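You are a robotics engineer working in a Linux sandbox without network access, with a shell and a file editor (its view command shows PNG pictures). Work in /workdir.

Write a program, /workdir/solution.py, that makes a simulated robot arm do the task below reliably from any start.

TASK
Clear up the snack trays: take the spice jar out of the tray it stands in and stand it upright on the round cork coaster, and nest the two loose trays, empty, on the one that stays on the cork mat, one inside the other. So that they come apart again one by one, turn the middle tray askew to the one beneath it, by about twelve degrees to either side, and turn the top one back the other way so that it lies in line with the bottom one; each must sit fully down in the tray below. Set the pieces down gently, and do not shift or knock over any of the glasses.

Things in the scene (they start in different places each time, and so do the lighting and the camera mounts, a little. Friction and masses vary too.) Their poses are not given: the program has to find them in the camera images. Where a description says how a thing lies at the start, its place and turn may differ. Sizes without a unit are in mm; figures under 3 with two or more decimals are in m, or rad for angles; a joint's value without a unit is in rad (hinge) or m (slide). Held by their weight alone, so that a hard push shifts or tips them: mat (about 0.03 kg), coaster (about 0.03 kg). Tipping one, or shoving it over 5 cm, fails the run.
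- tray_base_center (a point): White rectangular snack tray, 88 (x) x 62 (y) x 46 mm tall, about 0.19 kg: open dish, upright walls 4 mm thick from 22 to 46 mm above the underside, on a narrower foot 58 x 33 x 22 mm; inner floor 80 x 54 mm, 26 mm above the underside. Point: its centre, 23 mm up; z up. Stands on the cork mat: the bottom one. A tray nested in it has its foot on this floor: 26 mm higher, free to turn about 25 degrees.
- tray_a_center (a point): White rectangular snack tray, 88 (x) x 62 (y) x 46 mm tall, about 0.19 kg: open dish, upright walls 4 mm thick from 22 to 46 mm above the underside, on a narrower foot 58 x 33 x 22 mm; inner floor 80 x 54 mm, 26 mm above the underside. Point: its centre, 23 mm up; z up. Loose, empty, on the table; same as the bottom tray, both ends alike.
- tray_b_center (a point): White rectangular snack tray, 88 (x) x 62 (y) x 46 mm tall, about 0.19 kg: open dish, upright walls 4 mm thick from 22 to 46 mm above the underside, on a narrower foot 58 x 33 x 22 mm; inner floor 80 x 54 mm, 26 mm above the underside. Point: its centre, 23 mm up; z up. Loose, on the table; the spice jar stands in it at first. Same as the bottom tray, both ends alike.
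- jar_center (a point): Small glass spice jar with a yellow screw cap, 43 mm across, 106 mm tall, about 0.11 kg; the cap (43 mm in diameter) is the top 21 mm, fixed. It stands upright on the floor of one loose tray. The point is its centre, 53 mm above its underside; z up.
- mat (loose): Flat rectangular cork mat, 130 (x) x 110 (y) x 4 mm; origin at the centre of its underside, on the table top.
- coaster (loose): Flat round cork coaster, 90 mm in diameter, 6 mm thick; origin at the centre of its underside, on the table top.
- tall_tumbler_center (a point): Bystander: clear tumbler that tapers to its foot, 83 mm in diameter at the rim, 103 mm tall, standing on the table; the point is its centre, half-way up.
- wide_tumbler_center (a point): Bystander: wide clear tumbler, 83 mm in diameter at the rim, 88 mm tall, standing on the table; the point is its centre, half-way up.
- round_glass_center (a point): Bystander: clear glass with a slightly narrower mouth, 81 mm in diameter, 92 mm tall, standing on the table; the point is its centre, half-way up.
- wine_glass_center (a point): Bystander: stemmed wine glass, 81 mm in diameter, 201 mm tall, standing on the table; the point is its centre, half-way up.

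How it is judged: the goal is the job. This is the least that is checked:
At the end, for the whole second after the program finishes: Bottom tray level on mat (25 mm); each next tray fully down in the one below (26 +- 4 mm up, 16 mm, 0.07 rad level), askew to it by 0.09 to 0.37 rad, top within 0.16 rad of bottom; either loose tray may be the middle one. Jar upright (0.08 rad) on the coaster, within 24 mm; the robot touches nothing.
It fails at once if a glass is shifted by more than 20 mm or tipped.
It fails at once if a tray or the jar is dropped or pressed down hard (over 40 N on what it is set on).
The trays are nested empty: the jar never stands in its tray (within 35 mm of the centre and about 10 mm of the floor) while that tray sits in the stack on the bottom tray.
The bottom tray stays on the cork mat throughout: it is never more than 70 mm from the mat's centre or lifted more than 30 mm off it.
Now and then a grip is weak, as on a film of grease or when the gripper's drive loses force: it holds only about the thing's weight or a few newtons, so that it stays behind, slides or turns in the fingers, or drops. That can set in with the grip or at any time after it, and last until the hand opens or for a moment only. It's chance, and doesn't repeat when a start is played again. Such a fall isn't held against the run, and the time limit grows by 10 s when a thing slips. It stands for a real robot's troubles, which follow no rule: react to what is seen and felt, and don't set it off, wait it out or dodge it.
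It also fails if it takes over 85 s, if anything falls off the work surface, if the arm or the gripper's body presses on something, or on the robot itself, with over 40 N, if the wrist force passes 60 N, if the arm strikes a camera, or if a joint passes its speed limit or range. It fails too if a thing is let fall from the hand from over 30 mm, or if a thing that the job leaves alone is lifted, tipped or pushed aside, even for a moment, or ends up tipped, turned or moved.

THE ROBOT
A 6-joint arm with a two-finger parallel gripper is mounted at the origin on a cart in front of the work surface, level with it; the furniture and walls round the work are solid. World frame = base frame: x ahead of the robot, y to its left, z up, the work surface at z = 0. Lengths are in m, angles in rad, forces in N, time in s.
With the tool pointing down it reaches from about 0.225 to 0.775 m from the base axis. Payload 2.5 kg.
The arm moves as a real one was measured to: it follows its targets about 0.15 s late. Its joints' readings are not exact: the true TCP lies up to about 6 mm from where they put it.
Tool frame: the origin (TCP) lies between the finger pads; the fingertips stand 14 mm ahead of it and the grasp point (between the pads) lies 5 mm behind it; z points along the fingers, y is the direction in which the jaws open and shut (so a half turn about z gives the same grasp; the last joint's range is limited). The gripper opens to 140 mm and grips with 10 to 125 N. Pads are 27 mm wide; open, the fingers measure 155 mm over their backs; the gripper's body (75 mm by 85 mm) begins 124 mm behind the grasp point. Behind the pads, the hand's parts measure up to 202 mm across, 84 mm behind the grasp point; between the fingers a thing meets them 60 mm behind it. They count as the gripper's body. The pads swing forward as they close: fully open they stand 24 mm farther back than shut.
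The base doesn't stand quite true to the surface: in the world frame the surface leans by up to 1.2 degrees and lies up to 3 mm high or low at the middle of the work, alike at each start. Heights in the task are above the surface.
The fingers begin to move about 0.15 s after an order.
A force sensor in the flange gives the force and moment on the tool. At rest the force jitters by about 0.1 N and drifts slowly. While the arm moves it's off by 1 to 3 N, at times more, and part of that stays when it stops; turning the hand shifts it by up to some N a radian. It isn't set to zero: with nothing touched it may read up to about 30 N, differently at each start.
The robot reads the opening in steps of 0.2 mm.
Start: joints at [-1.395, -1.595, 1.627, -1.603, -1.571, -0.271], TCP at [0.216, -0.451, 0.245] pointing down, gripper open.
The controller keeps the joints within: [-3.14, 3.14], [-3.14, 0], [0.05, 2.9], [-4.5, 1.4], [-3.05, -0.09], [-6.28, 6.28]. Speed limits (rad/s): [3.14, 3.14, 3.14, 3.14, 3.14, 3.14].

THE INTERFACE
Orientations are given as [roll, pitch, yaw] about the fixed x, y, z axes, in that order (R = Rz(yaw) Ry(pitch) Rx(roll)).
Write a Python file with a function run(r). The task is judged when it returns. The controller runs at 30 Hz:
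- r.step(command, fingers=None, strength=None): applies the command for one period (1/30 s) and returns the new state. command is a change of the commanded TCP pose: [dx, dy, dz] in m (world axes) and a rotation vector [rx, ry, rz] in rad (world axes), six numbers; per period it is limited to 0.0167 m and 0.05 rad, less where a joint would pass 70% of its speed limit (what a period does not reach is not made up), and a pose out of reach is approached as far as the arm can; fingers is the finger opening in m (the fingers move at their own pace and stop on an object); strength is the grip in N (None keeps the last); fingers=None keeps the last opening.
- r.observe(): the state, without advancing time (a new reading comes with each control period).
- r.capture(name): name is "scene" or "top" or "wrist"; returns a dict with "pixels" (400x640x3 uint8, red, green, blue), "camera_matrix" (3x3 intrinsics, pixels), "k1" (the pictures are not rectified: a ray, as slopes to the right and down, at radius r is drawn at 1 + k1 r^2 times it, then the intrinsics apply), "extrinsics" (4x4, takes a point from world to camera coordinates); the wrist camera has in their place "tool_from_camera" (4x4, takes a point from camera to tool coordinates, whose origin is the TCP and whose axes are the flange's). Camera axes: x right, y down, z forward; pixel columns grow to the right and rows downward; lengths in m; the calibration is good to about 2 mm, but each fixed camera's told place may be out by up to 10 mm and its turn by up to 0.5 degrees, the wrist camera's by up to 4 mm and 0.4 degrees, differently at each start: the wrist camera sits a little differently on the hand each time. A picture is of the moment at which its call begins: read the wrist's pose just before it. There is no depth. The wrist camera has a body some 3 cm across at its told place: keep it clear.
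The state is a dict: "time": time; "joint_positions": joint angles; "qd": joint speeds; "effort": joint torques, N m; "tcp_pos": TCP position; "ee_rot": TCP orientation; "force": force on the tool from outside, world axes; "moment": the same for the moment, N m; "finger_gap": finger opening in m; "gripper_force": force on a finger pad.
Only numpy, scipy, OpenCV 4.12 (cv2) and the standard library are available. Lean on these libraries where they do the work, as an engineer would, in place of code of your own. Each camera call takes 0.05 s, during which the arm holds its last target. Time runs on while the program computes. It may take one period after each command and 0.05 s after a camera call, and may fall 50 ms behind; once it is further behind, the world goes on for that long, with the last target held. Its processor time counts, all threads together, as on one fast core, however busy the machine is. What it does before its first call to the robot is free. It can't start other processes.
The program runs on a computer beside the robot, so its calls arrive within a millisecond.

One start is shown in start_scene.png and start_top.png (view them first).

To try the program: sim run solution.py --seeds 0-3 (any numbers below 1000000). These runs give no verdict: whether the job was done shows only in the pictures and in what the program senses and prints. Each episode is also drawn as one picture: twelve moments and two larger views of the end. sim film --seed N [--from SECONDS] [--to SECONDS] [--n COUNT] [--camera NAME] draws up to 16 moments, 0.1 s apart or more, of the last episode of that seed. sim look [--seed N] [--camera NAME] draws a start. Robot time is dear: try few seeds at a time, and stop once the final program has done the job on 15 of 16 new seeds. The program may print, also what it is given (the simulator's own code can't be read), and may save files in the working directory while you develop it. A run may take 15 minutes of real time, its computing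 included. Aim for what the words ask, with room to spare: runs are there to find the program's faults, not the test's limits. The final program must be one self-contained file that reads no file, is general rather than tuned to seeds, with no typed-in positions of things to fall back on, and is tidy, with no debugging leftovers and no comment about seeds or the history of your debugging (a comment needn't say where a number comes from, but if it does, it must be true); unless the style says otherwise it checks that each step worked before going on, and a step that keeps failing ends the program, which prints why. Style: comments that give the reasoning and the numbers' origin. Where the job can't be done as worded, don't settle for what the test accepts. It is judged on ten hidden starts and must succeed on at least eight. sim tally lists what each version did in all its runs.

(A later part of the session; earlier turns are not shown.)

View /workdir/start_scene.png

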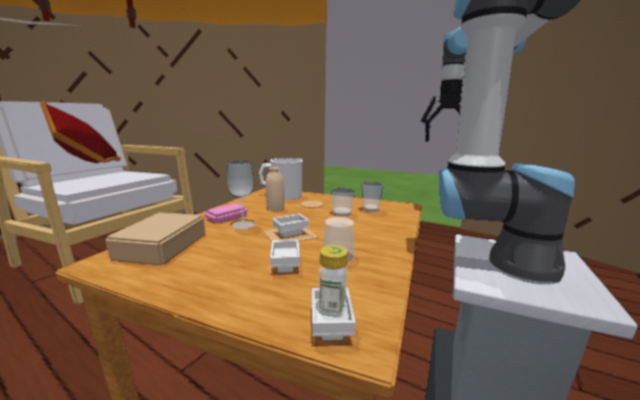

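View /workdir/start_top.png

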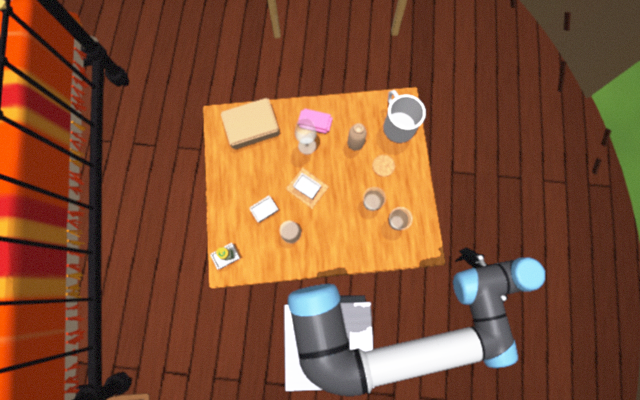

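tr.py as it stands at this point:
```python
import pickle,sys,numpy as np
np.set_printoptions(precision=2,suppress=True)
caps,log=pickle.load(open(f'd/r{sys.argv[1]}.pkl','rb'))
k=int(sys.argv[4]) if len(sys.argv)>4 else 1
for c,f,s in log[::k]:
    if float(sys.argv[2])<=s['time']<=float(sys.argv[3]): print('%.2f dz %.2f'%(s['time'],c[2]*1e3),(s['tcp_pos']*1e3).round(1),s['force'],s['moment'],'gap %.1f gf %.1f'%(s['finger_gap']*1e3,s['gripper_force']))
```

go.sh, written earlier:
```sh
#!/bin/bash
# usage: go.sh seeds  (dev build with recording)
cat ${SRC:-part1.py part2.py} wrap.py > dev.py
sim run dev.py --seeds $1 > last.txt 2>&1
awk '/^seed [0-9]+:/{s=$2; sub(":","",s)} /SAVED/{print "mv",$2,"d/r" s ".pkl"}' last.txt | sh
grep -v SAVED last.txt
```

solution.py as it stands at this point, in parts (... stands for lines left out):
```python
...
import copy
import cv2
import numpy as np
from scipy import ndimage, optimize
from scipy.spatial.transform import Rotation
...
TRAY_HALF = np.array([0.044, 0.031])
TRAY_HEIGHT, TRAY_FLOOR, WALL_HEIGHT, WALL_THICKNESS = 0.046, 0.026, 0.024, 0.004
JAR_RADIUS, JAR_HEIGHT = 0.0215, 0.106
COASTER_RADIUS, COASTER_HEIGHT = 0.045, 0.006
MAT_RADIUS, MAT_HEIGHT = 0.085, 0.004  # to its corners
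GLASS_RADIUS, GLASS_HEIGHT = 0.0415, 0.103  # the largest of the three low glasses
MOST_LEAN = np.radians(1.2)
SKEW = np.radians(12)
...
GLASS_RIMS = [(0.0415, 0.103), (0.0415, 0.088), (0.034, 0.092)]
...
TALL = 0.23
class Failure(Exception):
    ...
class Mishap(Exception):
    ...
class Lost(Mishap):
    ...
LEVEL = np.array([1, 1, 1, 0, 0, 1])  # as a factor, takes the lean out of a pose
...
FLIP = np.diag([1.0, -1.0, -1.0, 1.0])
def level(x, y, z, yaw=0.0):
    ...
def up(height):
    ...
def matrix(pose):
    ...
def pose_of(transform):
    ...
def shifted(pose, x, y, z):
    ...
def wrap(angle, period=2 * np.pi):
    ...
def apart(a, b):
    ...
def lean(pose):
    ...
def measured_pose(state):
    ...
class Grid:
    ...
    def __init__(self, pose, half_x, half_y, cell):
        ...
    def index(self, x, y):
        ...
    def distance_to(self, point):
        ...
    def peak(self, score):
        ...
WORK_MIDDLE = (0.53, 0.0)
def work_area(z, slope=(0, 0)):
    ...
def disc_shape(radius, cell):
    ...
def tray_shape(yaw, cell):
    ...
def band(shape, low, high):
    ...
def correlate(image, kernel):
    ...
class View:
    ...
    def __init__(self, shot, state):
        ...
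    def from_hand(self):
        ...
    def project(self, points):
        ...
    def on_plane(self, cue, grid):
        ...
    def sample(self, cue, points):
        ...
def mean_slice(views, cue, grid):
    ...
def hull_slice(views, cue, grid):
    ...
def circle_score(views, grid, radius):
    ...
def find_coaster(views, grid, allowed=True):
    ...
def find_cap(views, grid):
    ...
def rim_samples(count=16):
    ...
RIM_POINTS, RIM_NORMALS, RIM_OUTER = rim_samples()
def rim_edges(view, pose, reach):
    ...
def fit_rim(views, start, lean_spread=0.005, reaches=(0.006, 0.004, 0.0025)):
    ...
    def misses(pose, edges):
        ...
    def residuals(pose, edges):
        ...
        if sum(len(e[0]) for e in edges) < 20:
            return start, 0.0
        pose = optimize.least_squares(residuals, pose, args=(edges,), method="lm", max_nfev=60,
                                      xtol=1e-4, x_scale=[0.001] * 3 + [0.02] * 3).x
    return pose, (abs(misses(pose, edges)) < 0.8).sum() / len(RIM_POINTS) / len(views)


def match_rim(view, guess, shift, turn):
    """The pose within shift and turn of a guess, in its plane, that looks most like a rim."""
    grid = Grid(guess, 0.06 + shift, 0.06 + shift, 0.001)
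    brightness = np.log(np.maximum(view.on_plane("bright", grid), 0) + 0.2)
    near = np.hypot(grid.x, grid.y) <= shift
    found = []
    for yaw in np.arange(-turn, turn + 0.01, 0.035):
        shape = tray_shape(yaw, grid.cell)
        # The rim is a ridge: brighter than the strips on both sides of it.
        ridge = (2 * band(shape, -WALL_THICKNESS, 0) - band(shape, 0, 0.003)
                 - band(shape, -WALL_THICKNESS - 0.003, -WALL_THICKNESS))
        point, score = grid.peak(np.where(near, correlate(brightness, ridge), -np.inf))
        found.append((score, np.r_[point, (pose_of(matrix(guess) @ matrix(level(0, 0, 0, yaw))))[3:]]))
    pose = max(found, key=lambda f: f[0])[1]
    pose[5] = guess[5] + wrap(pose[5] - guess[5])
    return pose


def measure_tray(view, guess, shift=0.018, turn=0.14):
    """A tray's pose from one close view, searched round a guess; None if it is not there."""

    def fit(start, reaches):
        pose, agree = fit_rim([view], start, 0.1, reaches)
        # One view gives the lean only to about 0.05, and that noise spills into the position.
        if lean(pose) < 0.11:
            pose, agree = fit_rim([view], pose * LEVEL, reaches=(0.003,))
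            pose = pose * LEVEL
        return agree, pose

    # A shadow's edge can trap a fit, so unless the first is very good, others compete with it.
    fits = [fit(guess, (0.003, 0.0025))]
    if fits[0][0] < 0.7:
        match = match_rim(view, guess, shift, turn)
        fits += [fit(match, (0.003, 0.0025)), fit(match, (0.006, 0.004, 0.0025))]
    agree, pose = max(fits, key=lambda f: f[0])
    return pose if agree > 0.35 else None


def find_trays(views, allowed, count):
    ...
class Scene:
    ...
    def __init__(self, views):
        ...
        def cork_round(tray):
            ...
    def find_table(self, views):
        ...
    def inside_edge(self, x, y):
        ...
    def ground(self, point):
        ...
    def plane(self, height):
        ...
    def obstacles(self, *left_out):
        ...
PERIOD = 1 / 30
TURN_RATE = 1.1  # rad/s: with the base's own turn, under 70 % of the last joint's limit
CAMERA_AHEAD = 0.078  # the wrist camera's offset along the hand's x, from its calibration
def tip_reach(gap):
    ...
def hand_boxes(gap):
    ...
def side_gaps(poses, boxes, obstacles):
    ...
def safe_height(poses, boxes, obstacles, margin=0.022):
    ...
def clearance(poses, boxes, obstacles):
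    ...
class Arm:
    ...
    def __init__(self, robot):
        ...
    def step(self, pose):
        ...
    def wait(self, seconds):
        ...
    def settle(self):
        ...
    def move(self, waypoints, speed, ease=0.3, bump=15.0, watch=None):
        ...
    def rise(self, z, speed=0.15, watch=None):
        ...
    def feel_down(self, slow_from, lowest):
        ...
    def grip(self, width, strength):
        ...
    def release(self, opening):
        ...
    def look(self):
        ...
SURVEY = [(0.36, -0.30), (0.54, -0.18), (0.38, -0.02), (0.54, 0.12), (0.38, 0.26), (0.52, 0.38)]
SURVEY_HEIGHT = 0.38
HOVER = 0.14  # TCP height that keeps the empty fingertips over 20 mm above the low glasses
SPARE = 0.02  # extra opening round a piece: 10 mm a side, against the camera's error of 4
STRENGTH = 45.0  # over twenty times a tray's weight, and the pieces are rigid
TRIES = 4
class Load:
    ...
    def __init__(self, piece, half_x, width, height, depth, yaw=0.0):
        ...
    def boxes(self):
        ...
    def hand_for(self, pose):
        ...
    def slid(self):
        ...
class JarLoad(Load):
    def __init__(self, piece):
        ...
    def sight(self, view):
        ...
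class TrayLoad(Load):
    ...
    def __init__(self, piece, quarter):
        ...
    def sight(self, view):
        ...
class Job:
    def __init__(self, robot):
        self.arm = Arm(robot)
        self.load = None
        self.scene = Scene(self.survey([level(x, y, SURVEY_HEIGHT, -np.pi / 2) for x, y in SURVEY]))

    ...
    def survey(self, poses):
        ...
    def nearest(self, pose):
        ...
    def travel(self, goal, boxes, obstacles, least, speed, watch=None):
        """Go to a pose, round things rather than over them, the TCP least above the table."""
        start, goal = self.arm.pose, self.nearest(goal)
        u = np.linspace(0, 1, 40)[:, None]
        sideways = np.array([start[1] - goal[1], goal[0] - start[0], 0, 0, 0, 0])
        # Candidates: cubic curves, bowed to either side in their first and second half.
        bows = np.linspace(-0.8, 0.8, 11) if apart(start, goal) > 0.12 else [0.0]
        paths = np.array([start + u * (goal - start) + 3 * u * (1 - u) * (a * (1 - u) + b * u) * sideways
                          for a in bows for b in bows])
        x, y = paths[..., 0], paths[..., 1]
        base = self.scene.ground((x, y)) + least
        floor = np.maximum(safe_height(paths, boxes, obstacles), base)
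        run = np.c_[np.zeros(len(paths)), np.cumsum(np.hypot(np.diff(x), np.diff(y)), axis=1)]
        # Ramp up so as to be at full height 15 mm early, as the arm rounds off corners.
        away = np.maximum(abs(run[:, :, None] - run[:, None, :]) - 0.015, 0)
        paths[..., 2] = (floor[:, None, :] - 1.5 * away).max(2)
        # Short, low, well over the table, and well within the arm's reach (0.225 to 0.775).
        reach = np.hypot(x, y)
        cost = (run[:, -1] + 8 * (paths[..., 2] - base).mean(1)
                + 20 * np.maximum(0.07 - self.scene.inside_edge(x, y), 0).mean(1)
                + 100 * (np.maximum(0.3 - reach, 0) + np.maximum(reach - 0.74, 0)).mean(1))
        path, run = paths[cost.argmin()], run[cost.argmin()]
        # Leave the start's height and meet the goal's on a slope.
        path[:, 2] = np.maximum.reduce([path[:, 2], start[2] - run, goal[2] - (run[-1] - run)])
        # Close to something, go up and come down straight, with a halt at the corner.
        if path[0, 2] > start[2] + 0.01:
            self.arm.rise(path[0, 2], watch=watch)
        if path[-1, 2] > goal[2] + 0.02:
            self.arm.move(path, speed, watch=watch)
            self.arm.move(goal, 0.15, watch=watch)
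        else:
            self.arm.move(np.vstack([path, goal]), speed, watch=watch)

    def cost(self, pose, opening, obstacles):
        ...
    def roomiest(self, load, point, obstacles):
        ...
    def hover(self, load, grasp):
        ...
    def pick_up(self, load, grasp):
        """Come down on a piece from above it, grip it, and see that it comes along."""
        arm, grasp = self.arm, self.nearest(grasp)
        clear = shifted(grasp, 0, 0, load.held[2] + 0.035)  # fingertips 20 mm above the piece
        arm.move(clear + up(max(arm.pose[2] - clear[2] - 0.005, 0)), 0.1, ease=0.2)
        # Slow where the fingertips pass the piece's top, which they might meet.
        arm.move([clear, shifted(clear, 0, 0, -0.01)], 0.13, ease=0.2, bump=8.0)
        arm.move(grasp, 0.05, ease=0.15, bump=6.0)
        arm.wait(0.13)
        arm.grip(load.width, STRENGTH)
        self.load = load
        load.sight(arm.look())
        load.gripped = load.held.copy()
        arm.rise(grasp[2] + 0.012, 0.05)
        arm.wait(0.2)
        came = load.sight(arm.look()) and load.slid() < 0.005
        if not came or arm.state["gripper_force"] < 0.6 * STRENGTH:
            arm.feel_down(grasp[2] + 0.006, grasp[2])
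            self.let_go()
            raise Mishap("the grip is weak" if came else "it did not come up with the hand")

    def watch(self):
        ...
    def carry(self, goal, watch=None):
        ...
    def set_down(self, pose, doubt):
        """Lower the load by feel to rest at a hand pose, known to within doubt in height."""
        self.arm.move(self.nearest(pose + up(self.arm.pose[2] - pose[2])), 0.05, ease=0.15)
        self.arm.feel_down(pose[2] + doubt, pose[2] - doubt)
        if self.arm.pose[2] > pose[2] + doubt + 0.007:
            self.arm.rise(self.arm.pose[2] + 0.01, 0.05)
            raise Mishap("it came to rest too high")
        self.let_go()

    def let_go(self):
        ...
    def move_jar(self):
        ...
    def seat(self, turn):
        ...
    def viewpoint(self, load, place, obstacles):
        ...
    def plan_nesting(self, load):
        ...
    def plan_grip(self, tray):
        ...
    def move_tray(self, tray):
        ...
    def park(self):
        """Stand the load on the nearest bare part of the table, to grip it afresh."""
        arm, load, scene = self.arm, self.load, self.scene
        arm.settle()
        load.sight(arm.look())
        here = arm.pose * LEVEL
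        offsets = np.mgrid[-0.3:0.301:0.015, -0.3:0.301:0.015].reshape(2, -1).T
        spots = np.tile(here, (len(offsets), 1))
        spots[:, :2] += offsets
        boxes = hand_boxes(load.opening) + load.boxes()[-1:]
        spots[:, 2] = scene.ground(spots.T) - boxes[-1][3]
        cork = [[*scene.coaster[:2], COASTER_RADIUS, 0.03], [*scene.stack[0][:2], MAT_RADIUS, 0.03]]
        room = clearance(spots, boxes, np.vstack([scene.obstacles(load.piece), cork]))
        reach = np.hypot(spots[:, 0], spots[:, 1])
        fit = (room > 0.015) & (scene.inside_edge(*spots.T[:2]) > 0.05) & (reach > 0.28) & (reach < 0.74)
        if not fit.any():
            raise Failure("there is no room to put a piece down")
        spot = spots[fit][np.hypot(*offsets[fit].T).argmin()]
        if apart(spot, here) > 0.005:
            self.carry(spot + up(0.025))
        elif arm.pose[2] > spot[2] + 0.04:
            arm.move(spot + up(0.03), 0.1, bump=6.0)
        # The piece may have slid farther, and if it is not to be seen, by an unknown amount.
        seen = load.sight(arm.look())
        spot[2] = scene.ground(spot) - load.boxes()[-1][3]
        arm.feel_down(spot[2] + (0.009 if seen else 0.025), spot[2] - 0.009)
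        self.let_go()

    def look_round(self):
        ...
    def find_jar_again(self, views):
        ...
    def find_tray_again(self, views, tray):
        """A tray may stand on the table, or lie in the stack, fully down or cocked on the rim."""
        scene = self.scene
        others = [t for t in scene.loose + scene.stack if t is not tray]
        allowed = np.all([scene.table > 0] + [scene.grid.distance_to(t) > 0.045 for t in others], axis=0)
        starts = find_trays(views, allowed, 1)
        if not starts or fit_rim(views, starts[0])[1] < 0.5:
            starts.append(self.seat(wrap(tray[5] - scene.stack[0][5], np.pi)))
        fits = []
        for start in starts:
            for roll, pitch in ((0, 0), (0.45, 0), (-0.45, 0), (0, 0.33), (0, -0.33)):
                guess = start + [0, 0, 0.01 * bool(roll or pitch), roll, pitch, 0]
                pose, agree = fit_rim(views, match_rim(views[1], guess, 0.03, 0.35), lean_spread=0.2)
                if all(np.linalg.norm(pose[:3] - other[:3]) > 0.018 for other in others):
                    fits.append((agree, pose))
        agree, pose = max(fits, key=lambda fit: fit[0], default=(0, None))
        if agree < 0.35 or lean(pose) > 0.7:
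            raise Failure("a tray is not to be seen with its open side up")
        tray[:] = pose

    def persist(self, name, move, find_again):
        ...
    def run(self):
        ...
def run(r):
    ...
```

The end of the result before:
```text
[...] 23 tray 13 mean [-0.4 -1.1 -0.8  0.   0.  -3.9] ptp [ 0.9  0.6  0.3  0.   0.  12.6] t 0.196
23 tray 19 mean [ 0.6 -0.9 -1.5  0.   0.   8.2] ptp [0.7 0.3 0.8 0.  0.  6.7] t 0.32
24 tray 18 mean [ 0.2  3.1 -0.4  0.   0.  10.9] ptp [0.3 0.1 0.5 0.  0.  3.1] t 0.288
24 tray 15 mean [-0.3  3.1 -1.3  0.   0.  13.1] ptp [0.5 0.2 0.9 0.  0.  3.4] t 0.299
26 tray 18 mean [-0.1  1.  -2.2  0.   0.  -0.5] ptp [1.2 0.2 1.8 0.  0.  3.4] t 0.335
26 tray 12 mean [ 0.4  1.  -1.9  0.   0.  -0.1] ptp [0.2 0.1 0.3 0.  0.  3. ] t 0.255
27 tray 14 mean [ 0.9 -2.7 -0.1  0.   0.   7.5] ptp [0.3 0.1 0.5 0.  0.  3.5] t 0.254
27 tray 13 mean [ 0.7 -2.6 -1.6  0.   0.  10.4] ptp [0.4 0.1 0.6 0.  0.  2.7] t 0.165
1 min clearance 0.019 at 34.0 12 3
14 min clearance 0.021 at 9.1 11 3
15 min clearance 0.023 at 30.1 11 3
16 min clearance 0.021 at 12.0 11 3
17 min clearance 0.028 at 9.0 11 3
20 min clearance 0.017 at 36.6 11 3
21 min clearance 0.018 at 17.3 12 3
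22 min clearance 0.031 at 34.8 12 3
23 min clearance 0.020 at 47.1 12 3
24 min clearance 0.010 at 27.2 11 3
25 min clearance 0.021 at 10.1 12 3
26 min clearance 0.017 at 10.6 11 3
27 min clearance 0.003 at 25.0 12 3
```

```bash
cd /workdir; cat > inj.py <<'E'

def inject(r):
    """dev only: loosen the fingers to mimic faults. FAULTS: {grip number: (kind, arg)}"""
    st = dict(n=0, t=None, left=0, job=None)
    _grip = Arm.grip
    def grip(self, w, s):
        _grip(self, w, s); st.update(n=st['n'] + 1, p=self.pose.copy(), done=False, gap=self.state['finger_gap'], left=0)
    Arm.grip = grip
    _init = Job.move_tray
    def mt(self, t): st['job'] = self; return _init(self, t)
    Job.move_tray = mt
    _step = Arm.step
    def step(self, pose):
        f = FAULTS.get(st['n'])
        if f and self.holding is not None:
            if not st['done']:
                if (f[0] == 'stay' or f[0] == 'carry' and apart(self.pose, st['p']) > f[1] and self.pose[2] < f[3]
                        or f[0] == 'stack' and apart(measured_pose(self.state), st['job'].scene.stack[-1]) < f[1]):
                    st.update(done=True, left=f[2]); print('  INJECT', f, self.pose[:3])
            if st['left'] > 0:
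                st['left'] -= 1; keep = self.opening; self.opening = st['gap'] + 0.004
                try: return _step(self, pose)
                finally:
                    if self.holding is not None: self.opening = keep
        return _step(self, pose)
    Arm.step = step
E
echo "FAULTS={1:('stay',0,999),2:('carry',.25,3,.095)}" > f.py; SRC="solution.py inj.py f.py" ./go.sh 22
echo "FAULTS={2:('carry',.15,12,.07),4:('stack',.05,12)}" > f.py; SRC="solution.py inj.py f.py" ./go.sh 17
```

```text
seed 22: ran (65.63 s, 0.32 s of it while the program computed)
  peaks (forces smoothed over 0.04 s; joint_speed as a share of its limit): {'wrist_N': 9.24, 'joint_speed': 0.5}
  printed:
    8.6   room 0.155 w 0.043
    11.0   INJECT ('stay', 0, 999) [0.3941 0.3479 0.0848]
    13.9   feel: stop -3.1 mm rel. to middle
    15.1 The jar: it did not come up with the hand.
    15.4   room 0.145 w 0.043
    21.0   INJECT ('carry', 0.25, 3, 0.095) [0.3521 0.1014 0.0877]
    21.4 The jar: it is sliding in the fingers.
    22.0   feel: stop -11.1 mm rel. to middle
    23.6   room 0.057 w 0.043
    35.3   feel: stop -9.1 mm rel. to middle
    36.7 The jar stands 3 mm from the coaster's centre.
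    38.0   room 0.089 w 0.088
    48.6   feel: stop -1.1 mm rel. to middle
    49.8 A tray sits 26 mm above the one below and 0 mm off its centre, turned -12.3 degrees from the bottom one.
    52.0   room 0.152 w 0.088
    63.1   feel: stop -1.9 mm rel. to middle
    64.3 A tray sits 25 mm above the one below and 1 mm off its centre, turned 0.1 degrees from the bottom one.
    64.3 Done.
seed 22 drawn, picture: /workdir/pics/film_25_22.png
1 run
seed 17: ran (68.58 s, 0.88 s of it while the program computed)
  peaks (forces smoothed over 0.04 s; joint_speed as a share of its limit): {'wrist_N': 11.84, 'joint_speed': 0.44}
  printed:
    9.7   room 0.067 w 0.043
    19.0   feel: stop -1.3 mm rel. to middle
    20.4 The jar stands 1 mm from the coaster's centre.
    21.4   room 0.063 w 0.088
    32.9   feel: stop -1.1 mm rel. to middle
    34.1 A tray sits 26 mm above the one below and 0 mm off its centre, turned 11.9 degrees from the bottom one.
    36.5   room 0.079 w 0.088
    41.6   feel: stop -2.3 mm rel. to middle
    42.8 A tray: the grip is weak.
    43.8   room 0.079 w 0.088
    50.9   INJECT ('stack', 0.05, 12) [ 0.4774 -0.1207  0.1403]
    51.5 A tray: it is sliding in the fingers.
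    51.6 A tray: it slipped out of the fingers.
    56.7   room 0.046 w 0.088
    66.0   feel: stop -1.5 mm rel. to middle
    67.2 A tray sits 26 mm above the one below and 1 mm off its centre, turned -0.2 degrees from the bottom one.
    67.2 Done.
seed 17 drawn, picture: /workdir/pics/film_26_17.png
1 run
```

```bash
cd /workdir; sim film --seed 17 --from 50.5 --to 62 --n 12 --camera wrist; sim film --seed 22 --from 20.8 --to 28 --n 12 --camera wrist; python3 tr.py 22 20.9 23.0 2;  python3 tr.py 22 33.5 35.6 6; python3 tr.py 17 38.5 40 4
```

```text
picture: /workdir/pics/part_0_17.png
picture: /workdir/pics/part_1_22.png
20.93 dz 0.10 [362.6 141.3  87.1] [ -2.74  -4.07 -11.06] [ 0.21  0.29 -0.18] gap 43.1 gf 44.3
20.99 dz 0.10 [359.4 128.9  87.3] [ -2.91  -4.95 -11.48] [ 0.17  0.29 -0.19] gap 43.1 gf 44.3
21.11 dz 0.10 [354.4 109.6  87.6] [ -2.26  -4.49 -11.87] [ 0.17  0.29 -0.19] gap 43.1 gf 44.3
21.18 dz 0.10 [352.  100.2  87.7] [ -1.49  -4.49 -11.18] [ 0.26  0.27 -0.2 ] gap 43.1 gf 44.3
21.24 dz 0.10 [349.2  89.2  87.9] [ -2.96  -4.   -10.25] [ 0.19  0.29 -0.19] gap 47.0 gf 0.0
21.31 dz 0.10 [346.3  77.1  88.1] [-7.93 -3.13 -3.65] [ 0.32  2.59 -0.27] gap 44.9 gf 3.8
21.48 dz 0.00 [339.8  50.1  88.4] [ -2.61  -7.34 -11.26] [-0.09  0.37 -0.19] gap 40.4 gf 47.1
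21.54 dz 0.00 [338.7  46.1  88.5] [ -3.14  -5.65 -11.14] [ 0.04  0.33 -0.18] gap 40.4 gf 47.1
21.61 dz 0.00 [338.2  44.4  88.5] [ -2.86  -4.24 -10.75] [ 0.12  0.32 -0.17] gap 40.4 gf 47.1
21.68 dz 0.00 [338.   43.6  88.5] [ -2.71  -4.36 -10.76] [ 0.14  0.3  -0.17] gap 40.4 gf 47.1
21.74 dz 0.00 [337.9  43.3  88.5] [ -2.6   -4.19 -10.63] [ 0.16  0.3  -0.17] gap 40.4 gf 47.1
21.91 dz 0.00 [337.8  43.2  88.5] [ -2.83  -4.1  -10.86] [ 0.17  0.29 -0.17] gap 40.4 gf 47.1
21.98 dz 0.00 [337.8  43.2  88.5] [ -2.61  -4.08 -10.95] [ 0.17  0.29 -0.17] gap 40.4 gf 47.1
22.04 dz 0.00 [337.8  43.2  88.5] [ -2.88  -4.18 -10.92] [ 0.16  0.3  -0.17] gap 40.4 gf 47.1
22.11 dz 0.00 [337.8  43.1  88.5] [ -2.6   -4.26 -10.92] [ 0.17  0.29 -0.18] gap 40.4 gf 47.1
22.18 dz 0.00 [337.8  43.2  88.5] [ -3.1   -4.23 -10.68] [ 0.16  0.38 -0.17] gap 42.8 gf 13.3
22.24 dz 0.00 [337.9  43.1  88.5] [-2.64 -4.   -9.58] [ 0.17  0.3  -0.17] gap 58.6 gf 0.0
22.31 dz 0.56 [337.9  43.1  88.6] [-2.83 -4.13 -9.84] [ 0.17  0.3  -0.17] gap 63.0 gf 0.0
22.38 dz 1.67 [337.8  43.1  88.7] [-2.55 -4.35 -9.82] [ 0.17  0.3  -0.18] gap 63.0 gf 0.0
22.44 dz 2.78 [337.8  43.2  89.9] [ -2.95  -4.04 -10.54] [ 0.18  0.32 -0.17] gap 63.0 gf 0.0
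22.51 dz 3.89 [337.8  43.2  92.6] [ -2.88  -4.5  -10.16] [ 0.15  0.31 -0.2 ] gap 63.0 gf 0.0
22.57 dz 4.58 [337.8  43.2  97.4] [-2.9  -4.54 -9.71] [ 0.15  0.3  -0.19] gap 63.0 gf 0.0
22.64 dz 3.47 [337.8  43.1 104.1] [ -2.97  -4.31 -10.98] [ 0.16  0.32 -0.2 ] gap 63.0 gf 0.0
22.71 dz 2.36 [338.   43.1 111.6] [-2.06 -5.11 -9.74] [ 0.17  0.31 -0.18] gap 63.0 gf 0.0
22.77 dz 1.25 [338.1  43.1 118.4] [-2.24 -5.24 -9.23] [ 0.15  0.3  -0.2 ] gap 63.0 gf 0.0
22.84 dz 0.14 [338.1  43.1 123.7] [-3.06 -5.54 -8.87] [ 0.15  0.32 -0.2 ] gap 63.0 gf 0.0
22.91 dz 0.00 [338.1  43.1 127. ] [-3.29 -5.27 -9.14] [ 0.15  0.3  -0.2 ] gap 63.0 gf 0.0
22.98 dz 0.00 [338.   43.1 128.6] [-3.01 -5.17 -9.6 ] [ 0.16  0.33 -0.2 ] gap 63.0 gf 0.0
33.58 dz -0.17 [ 430.9 -329.9   77.6] [ -2.74  -5.19 -10.78] [ 0.12  0.3  -0.21] gap 42.8 gf 44.4
33.77 dz -0.17 [ 430.9 -329.9   76.6] [ -2.96  -4.82 -10.63] [ 0.13  0.3  -0.19] gap 42.8 gf 44.4
33.98 dz -0.17 [ 430.9 -329.9   75.6] [ -2.75  -4.61 -10.55] [ 0.13  0.29 -0.2 ] gap 42.8 gf 44.4
34.17 dz -0.17 [ 430.9 -329.9   74.6] [ -2.86  -4.62 -10.59] [ 0.12  0.29 -0.19] gap 42.8 gf 44.4
34.38 dz -0.17 [ 430.9 -329.9   73.6] [ -2.61  -4.87 -10.57] [ 0.13  0.29 -0.2 ] gap 42.8 gf 44.4
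34.58 dz -0.17 [ 430.9 -329.9   72.6] [ -2.7   -4.52 -10.36] [ 0.12  0.29 -0.19] gap 42.8 gf 44.4
34.77 dz -0.17 [ 430.9 -329.9   71.6] [ -2.42  -5.16 -11.  ] [ 0.13  0.29 -0.18] gap 42.8 gf 44.4
34.98 dz -0.17 [ 430.9 -329.9   70.6] [ -2.61  -4.77 -10.97] [ 0.14  0.3  -0.19] gap 42.8 gf 44.4
35.17 dz -0.17 [ 430.9 -329.9   69.6] [ -2.28  -5.01 -10.85] [ 0.13  0.28 -0.19] gap 42.8 gf 44.4
35.38 dz 0.00 [ 430.9 -329.9   68.6] [ -2.47  -4.81 -10.88] [ 0.12  0.29 -0.19] gap 42.8 gf 44.4
35.58 dz 0.00 [ 430.9 -329.9   68.1] [-2.65 -4.6  -9.49] [ 0.14  0.3  -0.2 ] gap 60.7 gf 0.0
38.57 dz 0.00 [403.2 300.2  32. ] [ 7.25  1.14 -1.96] [-0.02  0.2  -0.07] gap 89.8 gf 0.0
38.70 dz 0.00 [403.4 300.3  32.4] [5.89 0.86 5.59] [-0.27  0.93 -0.06] gap 85.8 gf 47.7
38.88 dz 0.74 [403.3 300.3  32.3] [ 7.53  1.31 -2.68] [ 0.05  0.06 -0.05] gap 86.8 gf 28.6
39.02 dz 1.33 [403.1 300.2  33.9] [ 7.7   1.12 -4.27] [-0.02  0.2  -0.06] gap 86.8 gf 26.5
39.15 dz 0.78 [403.1 300.2  38. ] [ 7.57  1.49 -3.66] [-0.02  0.21 -0.06] gap 86.8 gf 26.4
39.28 dz 0.04 [403.2 300.2  41.9] [ 8.32  0.73 -3.73] [-0.02  0.21 -0.05] gap 86.8 gf 26.4
39.42 dz 0.00 [403.2 300.2  43.5] [ 8.13  1.61 -4.39] [-0.04  0.2  -0.07] gap 86.8 gf 26.4
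39.60 dz 0.00 [403.1 300.2  43.8] [ 8.09  1.4  -4.32] [-0.04  0.21 -0.07] gap 86.8 gf 26.4
39.73 dz -0.43 [403.1 300.2  43.8] [ 8.09  1.44 -4.35] [-0.04  0.21 -0.08] gap 86.8 gf 26.4
39.87 dz -0.36 [403.1 300.2  43.3] [ 7.61  1.52 -3.77] [-0.04  0.21 -0.07] gap 86.8 gf 26.4
40.00 dz -0.30 [403.1 300.2  42. ] [ 7.64  1.32 -4.03] [-0.03  0.21 -0.07] gap 86.8 gf 26.4
```

View /workdir/pics/part_0_17.png

View /workdir/pics/part_1_22.png

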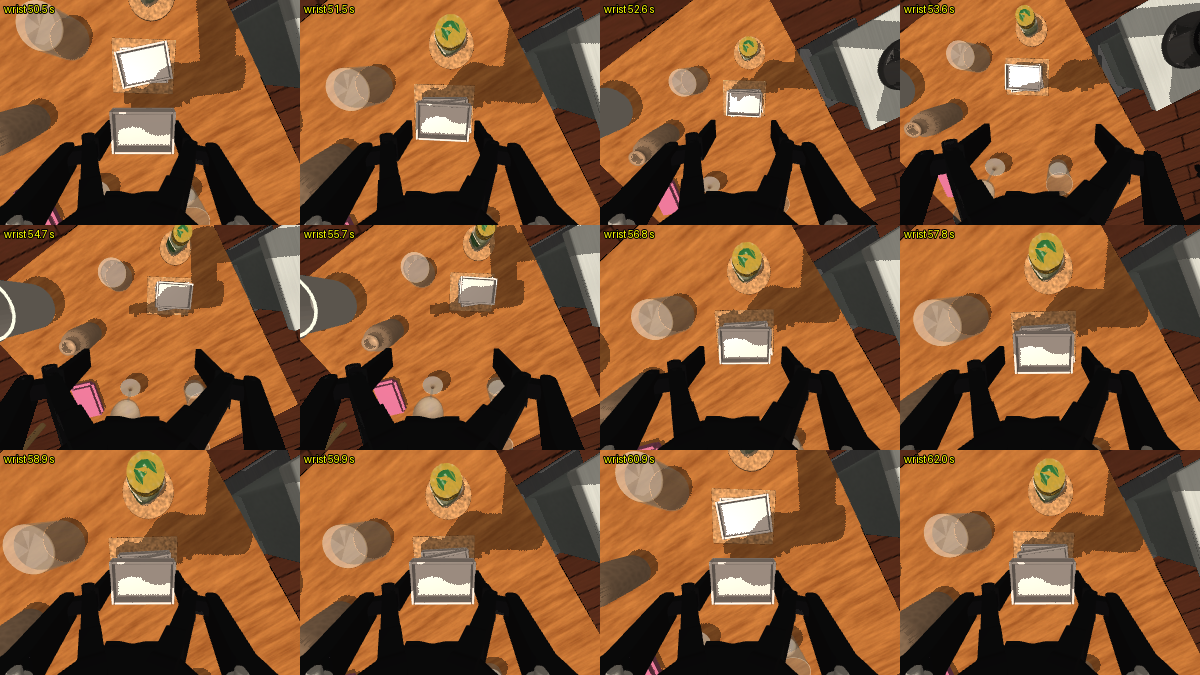

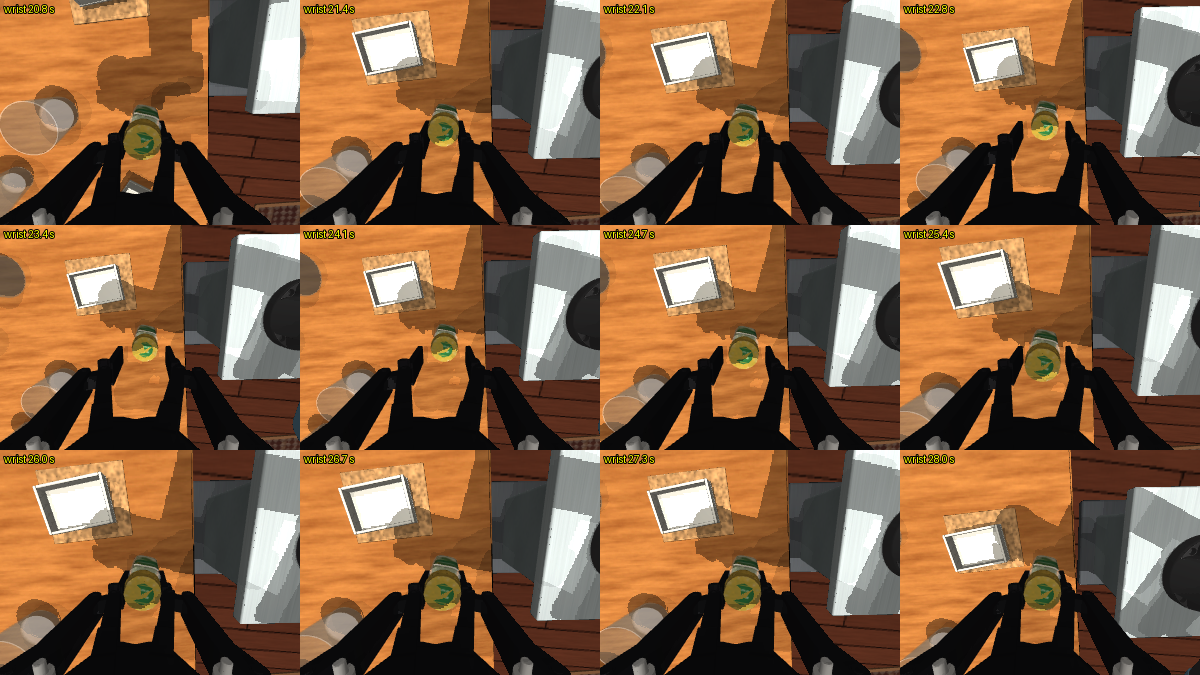

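```bash
cd /workdir; python3 - <<'E'
s=open('solution.py').read()
s=s.replace('''        seen = load.sight(arm.look())
        spot[2] = scene.ground(spot) - load.boxes()[-1][3]
        arm.feel_down(spot[2] + (0.009 if seen else 0.025), spot[2] - 0.009)
        self.let_go()
''','''        doubt = 0.006 if load.sight(arm.look()) else 0.025
        ground = scene.ground(spot)
        arm.feel_down(ground - load.boxes()[-1][3] + doubt, ground + load.height - load.gripped[2] - 0.012)
        load.held[2] = ground + load.height - arm.pose[2]  # it rests on the table now
        self.let_go()
''')
s=s.replace('''        self.arm.feel_down(pose[2] + doubt, pose[2] - doubt)
''','''        # In a weak grip the piece slides back up unfelt, so the descent has an end.
        self.arm.feel_down(pose[2] + doubt, pose[2] - 2 * doubt)
''')
s=s.replace('''        if not came or arm.state["gripper_force"] < 0.6 * STRENGTH:
            arm.feel_down(grasp[2] + 0.006, grasp[2])
''','''        # A sound grip reads within about a tenth of the strength asked for.
        if not came or arm.state["gripper_force"] < 0.75 * STRENGTH:
            arm.feel_down(grasp[2] + (0.002 if came else 0.012), grasp[2])
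            load.held = load.gripped
''')
open('solution.py','w').write(s)
E
echo "FAULTS={1:('carry',.25,3,.095),3:('carry',.13,12,.2)}" > f.py; SRC="solution.py inj.py f.py" ./go.sh 22
echo "FAULTS={2:('stack',.075,12)}" > f.py; SRC="solution.py inj.py f.py" ./go.sh 15
```

```text
seed 22: ran (35.12 s, 0.23 s of it while the program computed)
  peaks (forces smoothed over 0.04 s; joint_speed as a share of its limit): {'wrist_N': 12.18, 'joint_speed': 0.47}
  printed:
    8.6   room 0.155 w 0.043
    14.1   INJECT ('carry', 0.25, 3, 0.095) [0.352  0.0954 0.0878]
    14.4 The jar: it is sliding in the fingers.
    15.2   feel: stop 18.3 mm rel. to middle
    16.7   room 0.120 w 0.043
    21.5   feel: stop -1.0 mm rel. to middle
    22.8 The jar: the grip is weak.
    23.2   room 0.122 w 0.043
    27.7   INJECT ('carry', 0.13, 12, 0.2) [ 0.3127 -0.086   0.0908]
    28.3 The jar: it is sliding in the fingers.
    29.1   feel: stop 10.3 mm rel. to middle
    30.6 The jar: it is not where it was.
    33.8 Stopped: the jar is not to be seen standing upright.
seed 22 drawn, picture: /workdir/pics/film_27_22.png
1 run
seed 15: ran (58.44 s, 0.76 s of it while the program computed)
  peaks (forces smoothed over 0.04 s; joint_speed as a share of its limit): {'wrist_N': 13.06, 'joint_speed': 0.47}
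  printed:
    8.2   room 0.213 w 0.043
    17.3   feel: stop 3.7 mm rel. to middle
    18.6 The jar stands 4 mm from the coaster's centre.
    19.7   room 0.075 w 0.088
    25.4   INJECT ('stack', 0.075, 12) [0.5162 0.1923 0.1068]
    26.1 A tray: it slipped out of the fingers.
    31.9   room -0.002 w 0.088
    41.1   feel: stop 4.3 mm rel. to middle
    42.4 A tray sits 26 mm above the one below and 2 mm off its centre, turned 12.8 degrees from the bottom one.
    44.5   room 0.036 w 0.062
    55.9   feel: stop 2.4 mm rel. to middle
    57.1 A tray sits 24 mm above the one below and 2 mm off its centre, turned -0.5 degrees from the bottom one.
    57.1 Done.
seed 15 drawn, picture: /workdir/pics/film_28_15.png
1 run
```

```bash
cd /workdir; sim film --seed 15 --from 25.4 --to 36.4 --n 12 --camera wrist; sim film --seed 22 --from 27.6 --to 34.2 --n 12 --camera wrist; python3 tr.py 22 18 19.6 3
```

View /workdir/pics/part_2_15.png

View /workdir/pics/part_3_22.png

```text
picture: /workdir/pics/part_2_15.png
picture: /workdir/pics/part_3_22.png
18.07 dz -1.67 [337.   43.1  95.8] [-3.51 -5.04 -9.63] [ 0.14  0.31 -0.2 ] gap 63.0 gf 0.0
18.17 dz -1.67 [337.   43.1  90.8] [-3.53 -4.79 -9.73] [ 0.15  0.3  -0.19] gap 63.0 gf 0.0
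18.27 dz -1.67 [337.   43.1  85.8] [-2.76 -4.3  -9.55] [ 0.14  0.29 -0.18] gap 63.0 gf 0.0
18.37 dz -1.67 [337.   43.1  80.8] [-2.41 -4.92 -9.61] [ 0.14  0.29 -0.2 ] gap 63.0 gf 0.0
18.47 dz -1.67 [337.   43.1  75.8] [-1.77 -5.09 -8.81] [ 0.15  0.3  -0.18] gap 63.0 gf 0.0
18.57 dz -1.01 [337.   43.1  70.8] [-1.9  -5.47 -9.13] [ 0.14  0.29 -0.2 ] gap 63.0 gf 0.0
18.67 dz 0.00 [336.9  43.1  66.6] [ -2.89  -4.8  -10.1 ] [ 0.16  0.3  -0.19] gap 63.0 gf 0.0
18.77 dz 0.00 [336.9  43.1  64.5] [-2.9  -4.79 -9.55] [ 0.16  0.31 -0.2 ] gap 63.0 gf 0.0
18.87 dz 0.00 [336.9  43.1  63.9] [-2.89 -4.65 -9.86] [ 0.14  0.3  -0.19] gap 63.0 gf 0.0
18.97 dz 0.00 [336.9  43.1  63.7] [-2.92 -4.82 -9.9 ] [ 0.15  0.3  -0.19] gap 53.1 gf 0.0
19.07 dz 0.00 [337.3  43.   64. ] [-4.21 -4.27 -2.02] [ 0.34  0.69 -0.19] gap 41.9 gf 44.0
19.22 dz 0.19 [337.3  43.   64. ] [-2.38 -5.13 -9.91] [ 0.01  0.15 -0.18] gap 41.4 gf 44.9
19.32 dz 0.74 [337.   43.1  63.9] [ -3.29  -4.64 -11.55] [ 0.18  0.31 -0.19] gap 41.9 gf 19.1
19.42 dz 1.30 [336.8  43.1  65. ] [ -3.05  -4.69 -11.76] [ 0.16  0.31 -0.19] gap 42.0 gf 16.5
19.52 dz 1.15 [336.8  43.1  67.5] [ -3.12  -4.53 -11.42] [ 0.17  0.32 -0.19] gap 42.0 gf 16.4
```

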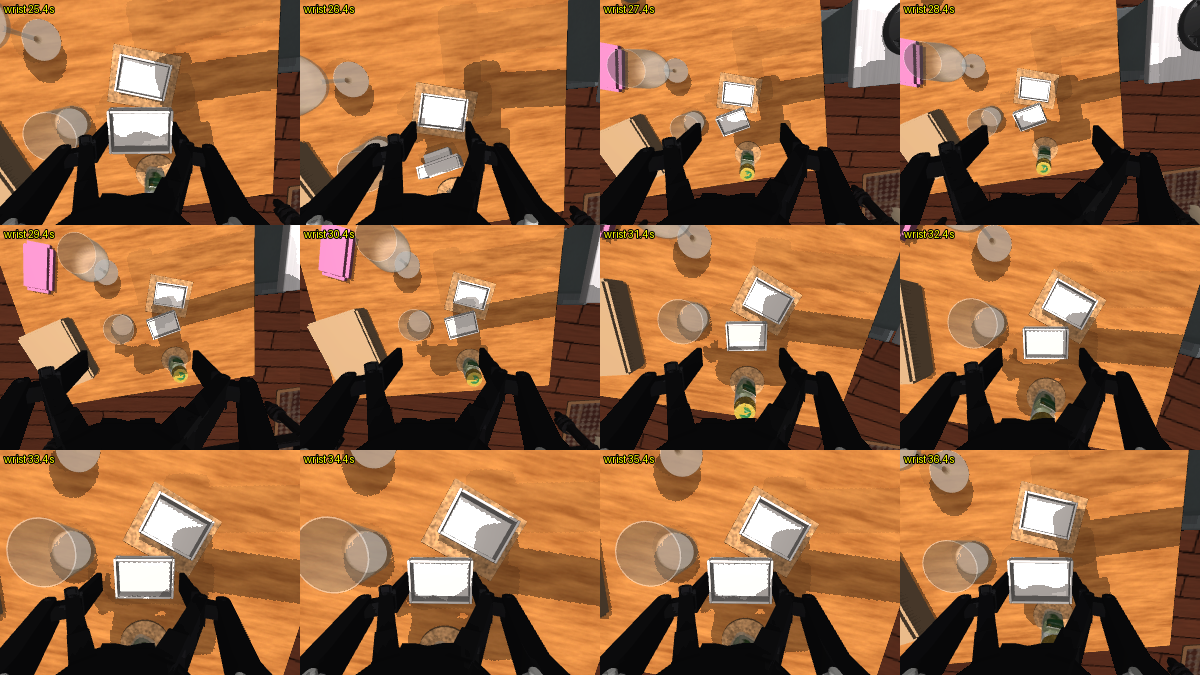

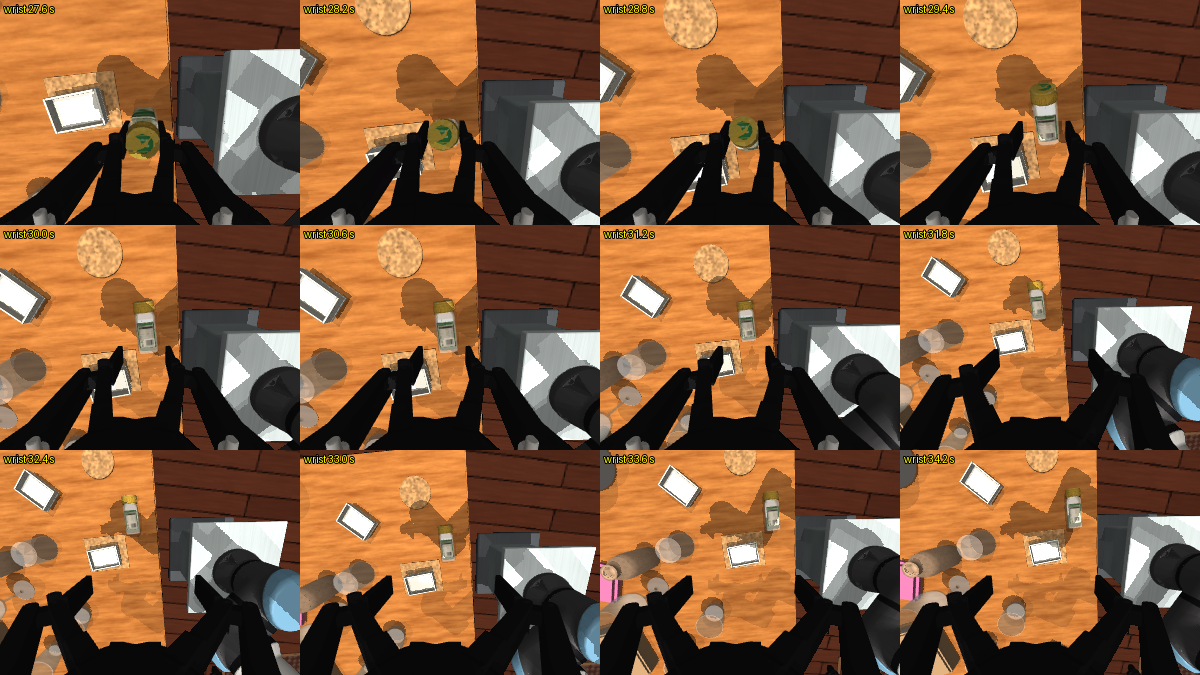

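```bash
cd /workdir; python3 - <<'E'
s=open('solution.py').read()
s=s.replace('''        self.scene = Scene(self.survey([level(x, y, SURVEY_HEIGHT, -np.pi / 2) for x, y in SURVEY]))
''','''        views = self.survey([level(x, y, SURVEY_HEIGHT, -np.pi / 2) for x, y in SURVEY])
        try:
            self.scene = Scene(views)
        except Failure as why:
            # Back along the mirrored zigzag, so that shadows and glare fall elsewhere.
            print(f"Looking again, as {why}.")
            views += self.survey([level(x, -y, SURVEY_HEIGHT, -np.pi / 2) for x, y in SURVEY])
            self.scene = Scene(views)
''')
s=s.replace("+ 20 * np.maximum(0.07 - self.scene.inside_edge(x, y), 0).mean(1)","+ 25 * np.maximum(0.085 - self.scene.inside_edge(x, y), 0).mean(1)")
s=s.replace("        found.append((score, np.r_[point, (pose_of(matrix(guess) @ matrix(level(0, 0, 0, yaw))))[3:]]))","        turned = pose_of(matrix(guess) @ matrix(level(0, 0, 0, yaw)))\n        found.append((score, np.r_[point, turned[3:]]))")
s=s.replace('''            level(x, -y''','''            level(x, -y''')
s=s.replace("for x, y in SURVEY])\n            self.scene","for x, y in SURVEY[:-1]])\n            self.scene")
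open('solution.py','w').write(s)
E
cat > t12.py <<'E'
import pickle,numpy as np,glob
exec(open('solution.py').read())
for f in sorted(glob.glob('d/r*.pkl')+glob.glob('d/sv9.pkl')):
    d=pickle.load(open(f,'rb')); caps=d[0] if 'sv' not in f else d[2:]
    V=[View(c,c['state']) for c in caps[:6]];S=Scene(V);g=work_area(.046)
    w=hull_slice(V,'white',g);sc=np.max([correlate(w,band(s,-.012,0)-band(s,.002,.012)) for s in [tray_shape(y,.003) for y in np.arange(30)*np.pi/30]],0);al=S.table>.01;o=[]
    for i in range(4): p,v=g.peak(sc*al);o.append('%.2f'%v);al&=g.distance_to(p)>.06
    fp=hull_slice(V,'pale',S.grid)
    ck=['%.3f'%correlate(np.clip(fp,0,.1),band(tray_shape(t[5],.003),.006,.018))[tuple(np.round(S.grid.index(t[0],t[1])).astype(int))] for t in S.stack+S.loose]
    sh=disc_shape(JAR_RADIUS,.003);cap=correlate(mean_slice(V,'yellow',S.plane(.132)),band(sh,-.008,0)-band(sh,0,.008)).max()
    print(f,o,ck,'cap %.2f'%cap,['%.2f'%fit_rim(V,t)[1] for t in S.stack+S.loose])
E
python3 t12.py
```

```text
d/r1.pkl ['0.90', '0.90', '0.85', '0.39'] ['0.097', '0.011', '0.014'] cap 0.61 ['0.54', '0.53', '0.30']
d/r14.pkl ['0.95', '0.95', '0.92', '0.39'] ['0.098', '0.011', '0.023'] cap 0.58 ['0.50', '0.26', '0.48']
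d/r15.pkl ['0.94', '0.94', '0.77', '0.40'] ['0.099', '0.006', '0.017'] cap 0.59 ['0.56', '0.41', '0.36']
d/r16.pkl ['0.98', '0.95', '0.94', '0.40'] ['0.098', '0.010', '0.026'] cap 0.79 ['0.39', '0.25', '0.56']
d/r17.pkl ['0.97', '0.97', '0.81', '0.41'] ['0.098', '0.005', '0.005'] cap 0.68 ['0.33', '0.24', '0.46']
d/r20.pkl ['0.97', '0.95', '0.93', '0.38'] ['0.096', '0.029', '0.036'] cap 0.68 ['0.45', '0.48', '0.29']
d/r21.pkl ['0.97', '0.95', '0.93', '0.39'] ['0.096', '0.007', '0.018'] cap 0.71 ['0.40', '0.25', '0.22']
d/r22.pkl ['0.91', '0.90', '0.74', '0.40'] ['0.094', '0.005', '0.024'] cap 0.64 ['0.38', '0.49', '0.31']
d/r23.pkl ['0.96', '0.94', '0.91', '0.38'] ['0.099', '0.006', '0.010'] cap 0.75 ['0.62', '0.27', '0.58']
d/r24.pkl ['0.94', '0.93', '0.90', '0.40'] ['0.095', '0.003', '0.028'] cap 0.66 ['0.43', '0.25', '0.27']
d/r25.pkl ['0.96', '0.87', '0.83', '0.39'] ['0.090', '0.001', '0.001'] cap 0.68 ['0.55', '0.35', '0.54']
d/r26.pkl ['0.96', '0.95', '0.92', '0.41'] ['0.096', '0.008', '0.021'] cap 0.70 ['0.61', '0.48', '0.30']
d/r27.pkl ['0.97', '0.93', '0.90', '0.39'] ['0.092', '0.005', '0.011'] cap 0.69 ['0.48', '0.29', '0.28']
d/sv9.pkl ['0.92', '0.81', '0.67', '0.40'] ['0.093', '0.014', '0.026'] cap 0.64 ['0.56', '0.43', '0.52']
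```

```bash
cd /workdir; python3 - <<'E'
s=open('solution.py').read()
s=s.replace('''        for start in starts:
            for roll, pitch in ((0, 0), (0.45, 0), (-0.45, 0), (0, 0.33), (0, -0.33)):
''','''        for start in starts:
            view = min(views, key=lambda v: apart(v.eye, start))
            # Level, or about as leaning as a foot with one edge on the rim makes it.
            for roll, pitch in ((0, 0), (0.45, 0), (-0.45, 0), (0, 0.33), (0, -0.33)):
''').replace("match_rim(views[1], guess","match_rim(view, guess").replace("if agree < 0.35 or lean(pose) > 0.7","if agree < 0.25 or lean(pose) > 0.7")
open('solution.py','w').write(s)
E
sim run solution.py --seeds 100-105
```

```text
seed 100: ran (54.65 s, 0.23 s of it while the program computed)
  peaks (forces smoothed over 0.04 s; joint_speed as a share of its limit): {'wrist_N': 10.01, 'joint_speed': 0.44}
  printed:
    The jar stands 2 mm from the coaster's centre.
    A tray sits 25 mm above the one below and 0 mm off its centre, turned -12.2 degrees from the bottom one.
    A tray sits 26 mm above the one below and 1 mm off its centre, turned -0.4 degrees from the bottom one.
    Done.
seed 101: ran (47.02 s, 0.3 s of it while the program computed)
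  peaks (forces smoothed over 0.04 s; joint_speed as a share of its limit): {'wrist_N': 9.54, 'joint_speed': 0.44}
  printed:
    The jar stands 2 mm from the coaster's centre.
    A tray sits 26 mm above the one below and 0 mm off its centre, turned 11.8 degrees from the bottom one.
    A tray sits 26 mm above the one below and 0 mm off its centre, turned 0.1 degrees from the bottom one.
    Done.
seed 102: ran (52.78 s, 0.3 s of it while the program computed)
  peaks (forces smoothed over 0.04 s; joint_speed as a share of its limit): {'wrist_N': 9.24, 'joint_speed': 0.45}
  printed:
    The jar stands 2 mm from the coaster's centre.
    A tray sits 26 mm above the one below and 4 mm off its centre, turned -11.8 degrees from the bottom one.
    A tray sits 23 mm above the one below and 1 mm off its centre, turned 0.2 degrees from the bottom one.
    Done.
seed 103: ran (55.56 s, 0.24 s of it while the program computed)
  peaks (forces smoothed over 0.04 s; joint_speed as a share of its limit): {'wrist_N': 11.1, 'joint_speed': 0.49}
  printed:
    The jar stands 4 mm from the coaster's centre.
    A tray sits 26 mm above the one below and 1 mm off its centre, turned 12.5 degrees from the bottom one.
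    A tray sits 25 mm above the one below and 1 mm off its centre, turned 0.1 degrees from the bottom one.
    Done.
seed 104: ran (59.77 s, 0.2 s of it while the program computed)
  peaks (forces smoothed over 0.04 s; joint_speed as a share of its limit): {'wrist_N': 9.43, 'joint_speed': 0.44}
  printed:
    The jar stands 1 mm from the coaster's centre.
    A tray sits 26 mm above the one below and 0 mm off its centre, turned -12.1 degrees from the bottom one.
    A tray: it did not come up with the hand.
    A tray sits 23 mm above the one below and 1 mm off its centre, turned 0.0 degrees from the bottom one.
    Done.
seed 105: ran (55.9 s, 0.27 s of it while the program computed)
  peaks (forces smoothed over 0.04 s; joint_speed as a share of its limit): {'wrist_N': 11.41, 'joint_speed': 0.44}
  printed:
    The jar: the grip is weak.
    The jar stands 1 mm from the coaster's centre.
    A tray sits 25 mm above the one below and 1 mm off its centre, turned -12.1 degrees from the bottom one.
    A tray sits 22 mm above the one below and 1 mm off its centre, turned -0.0 degrees from the bottom one.
    Done.
seed 100 drawn, picture: /workdir/pics/film_34_100.png
seed 101 drawn, picture: /workdir/pics/film_34_101.png
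seed 102 drawn, picture: /workdir/pics/film_34_102.png
seed 103 drawn, picture: /workdir/pics/film_34_103.png
seed 104 drawn, picture: /workdir/pics/film_34_104.png
seed 105 drawn, picture: /workdir/pics/film_34_105.png
6 run
```

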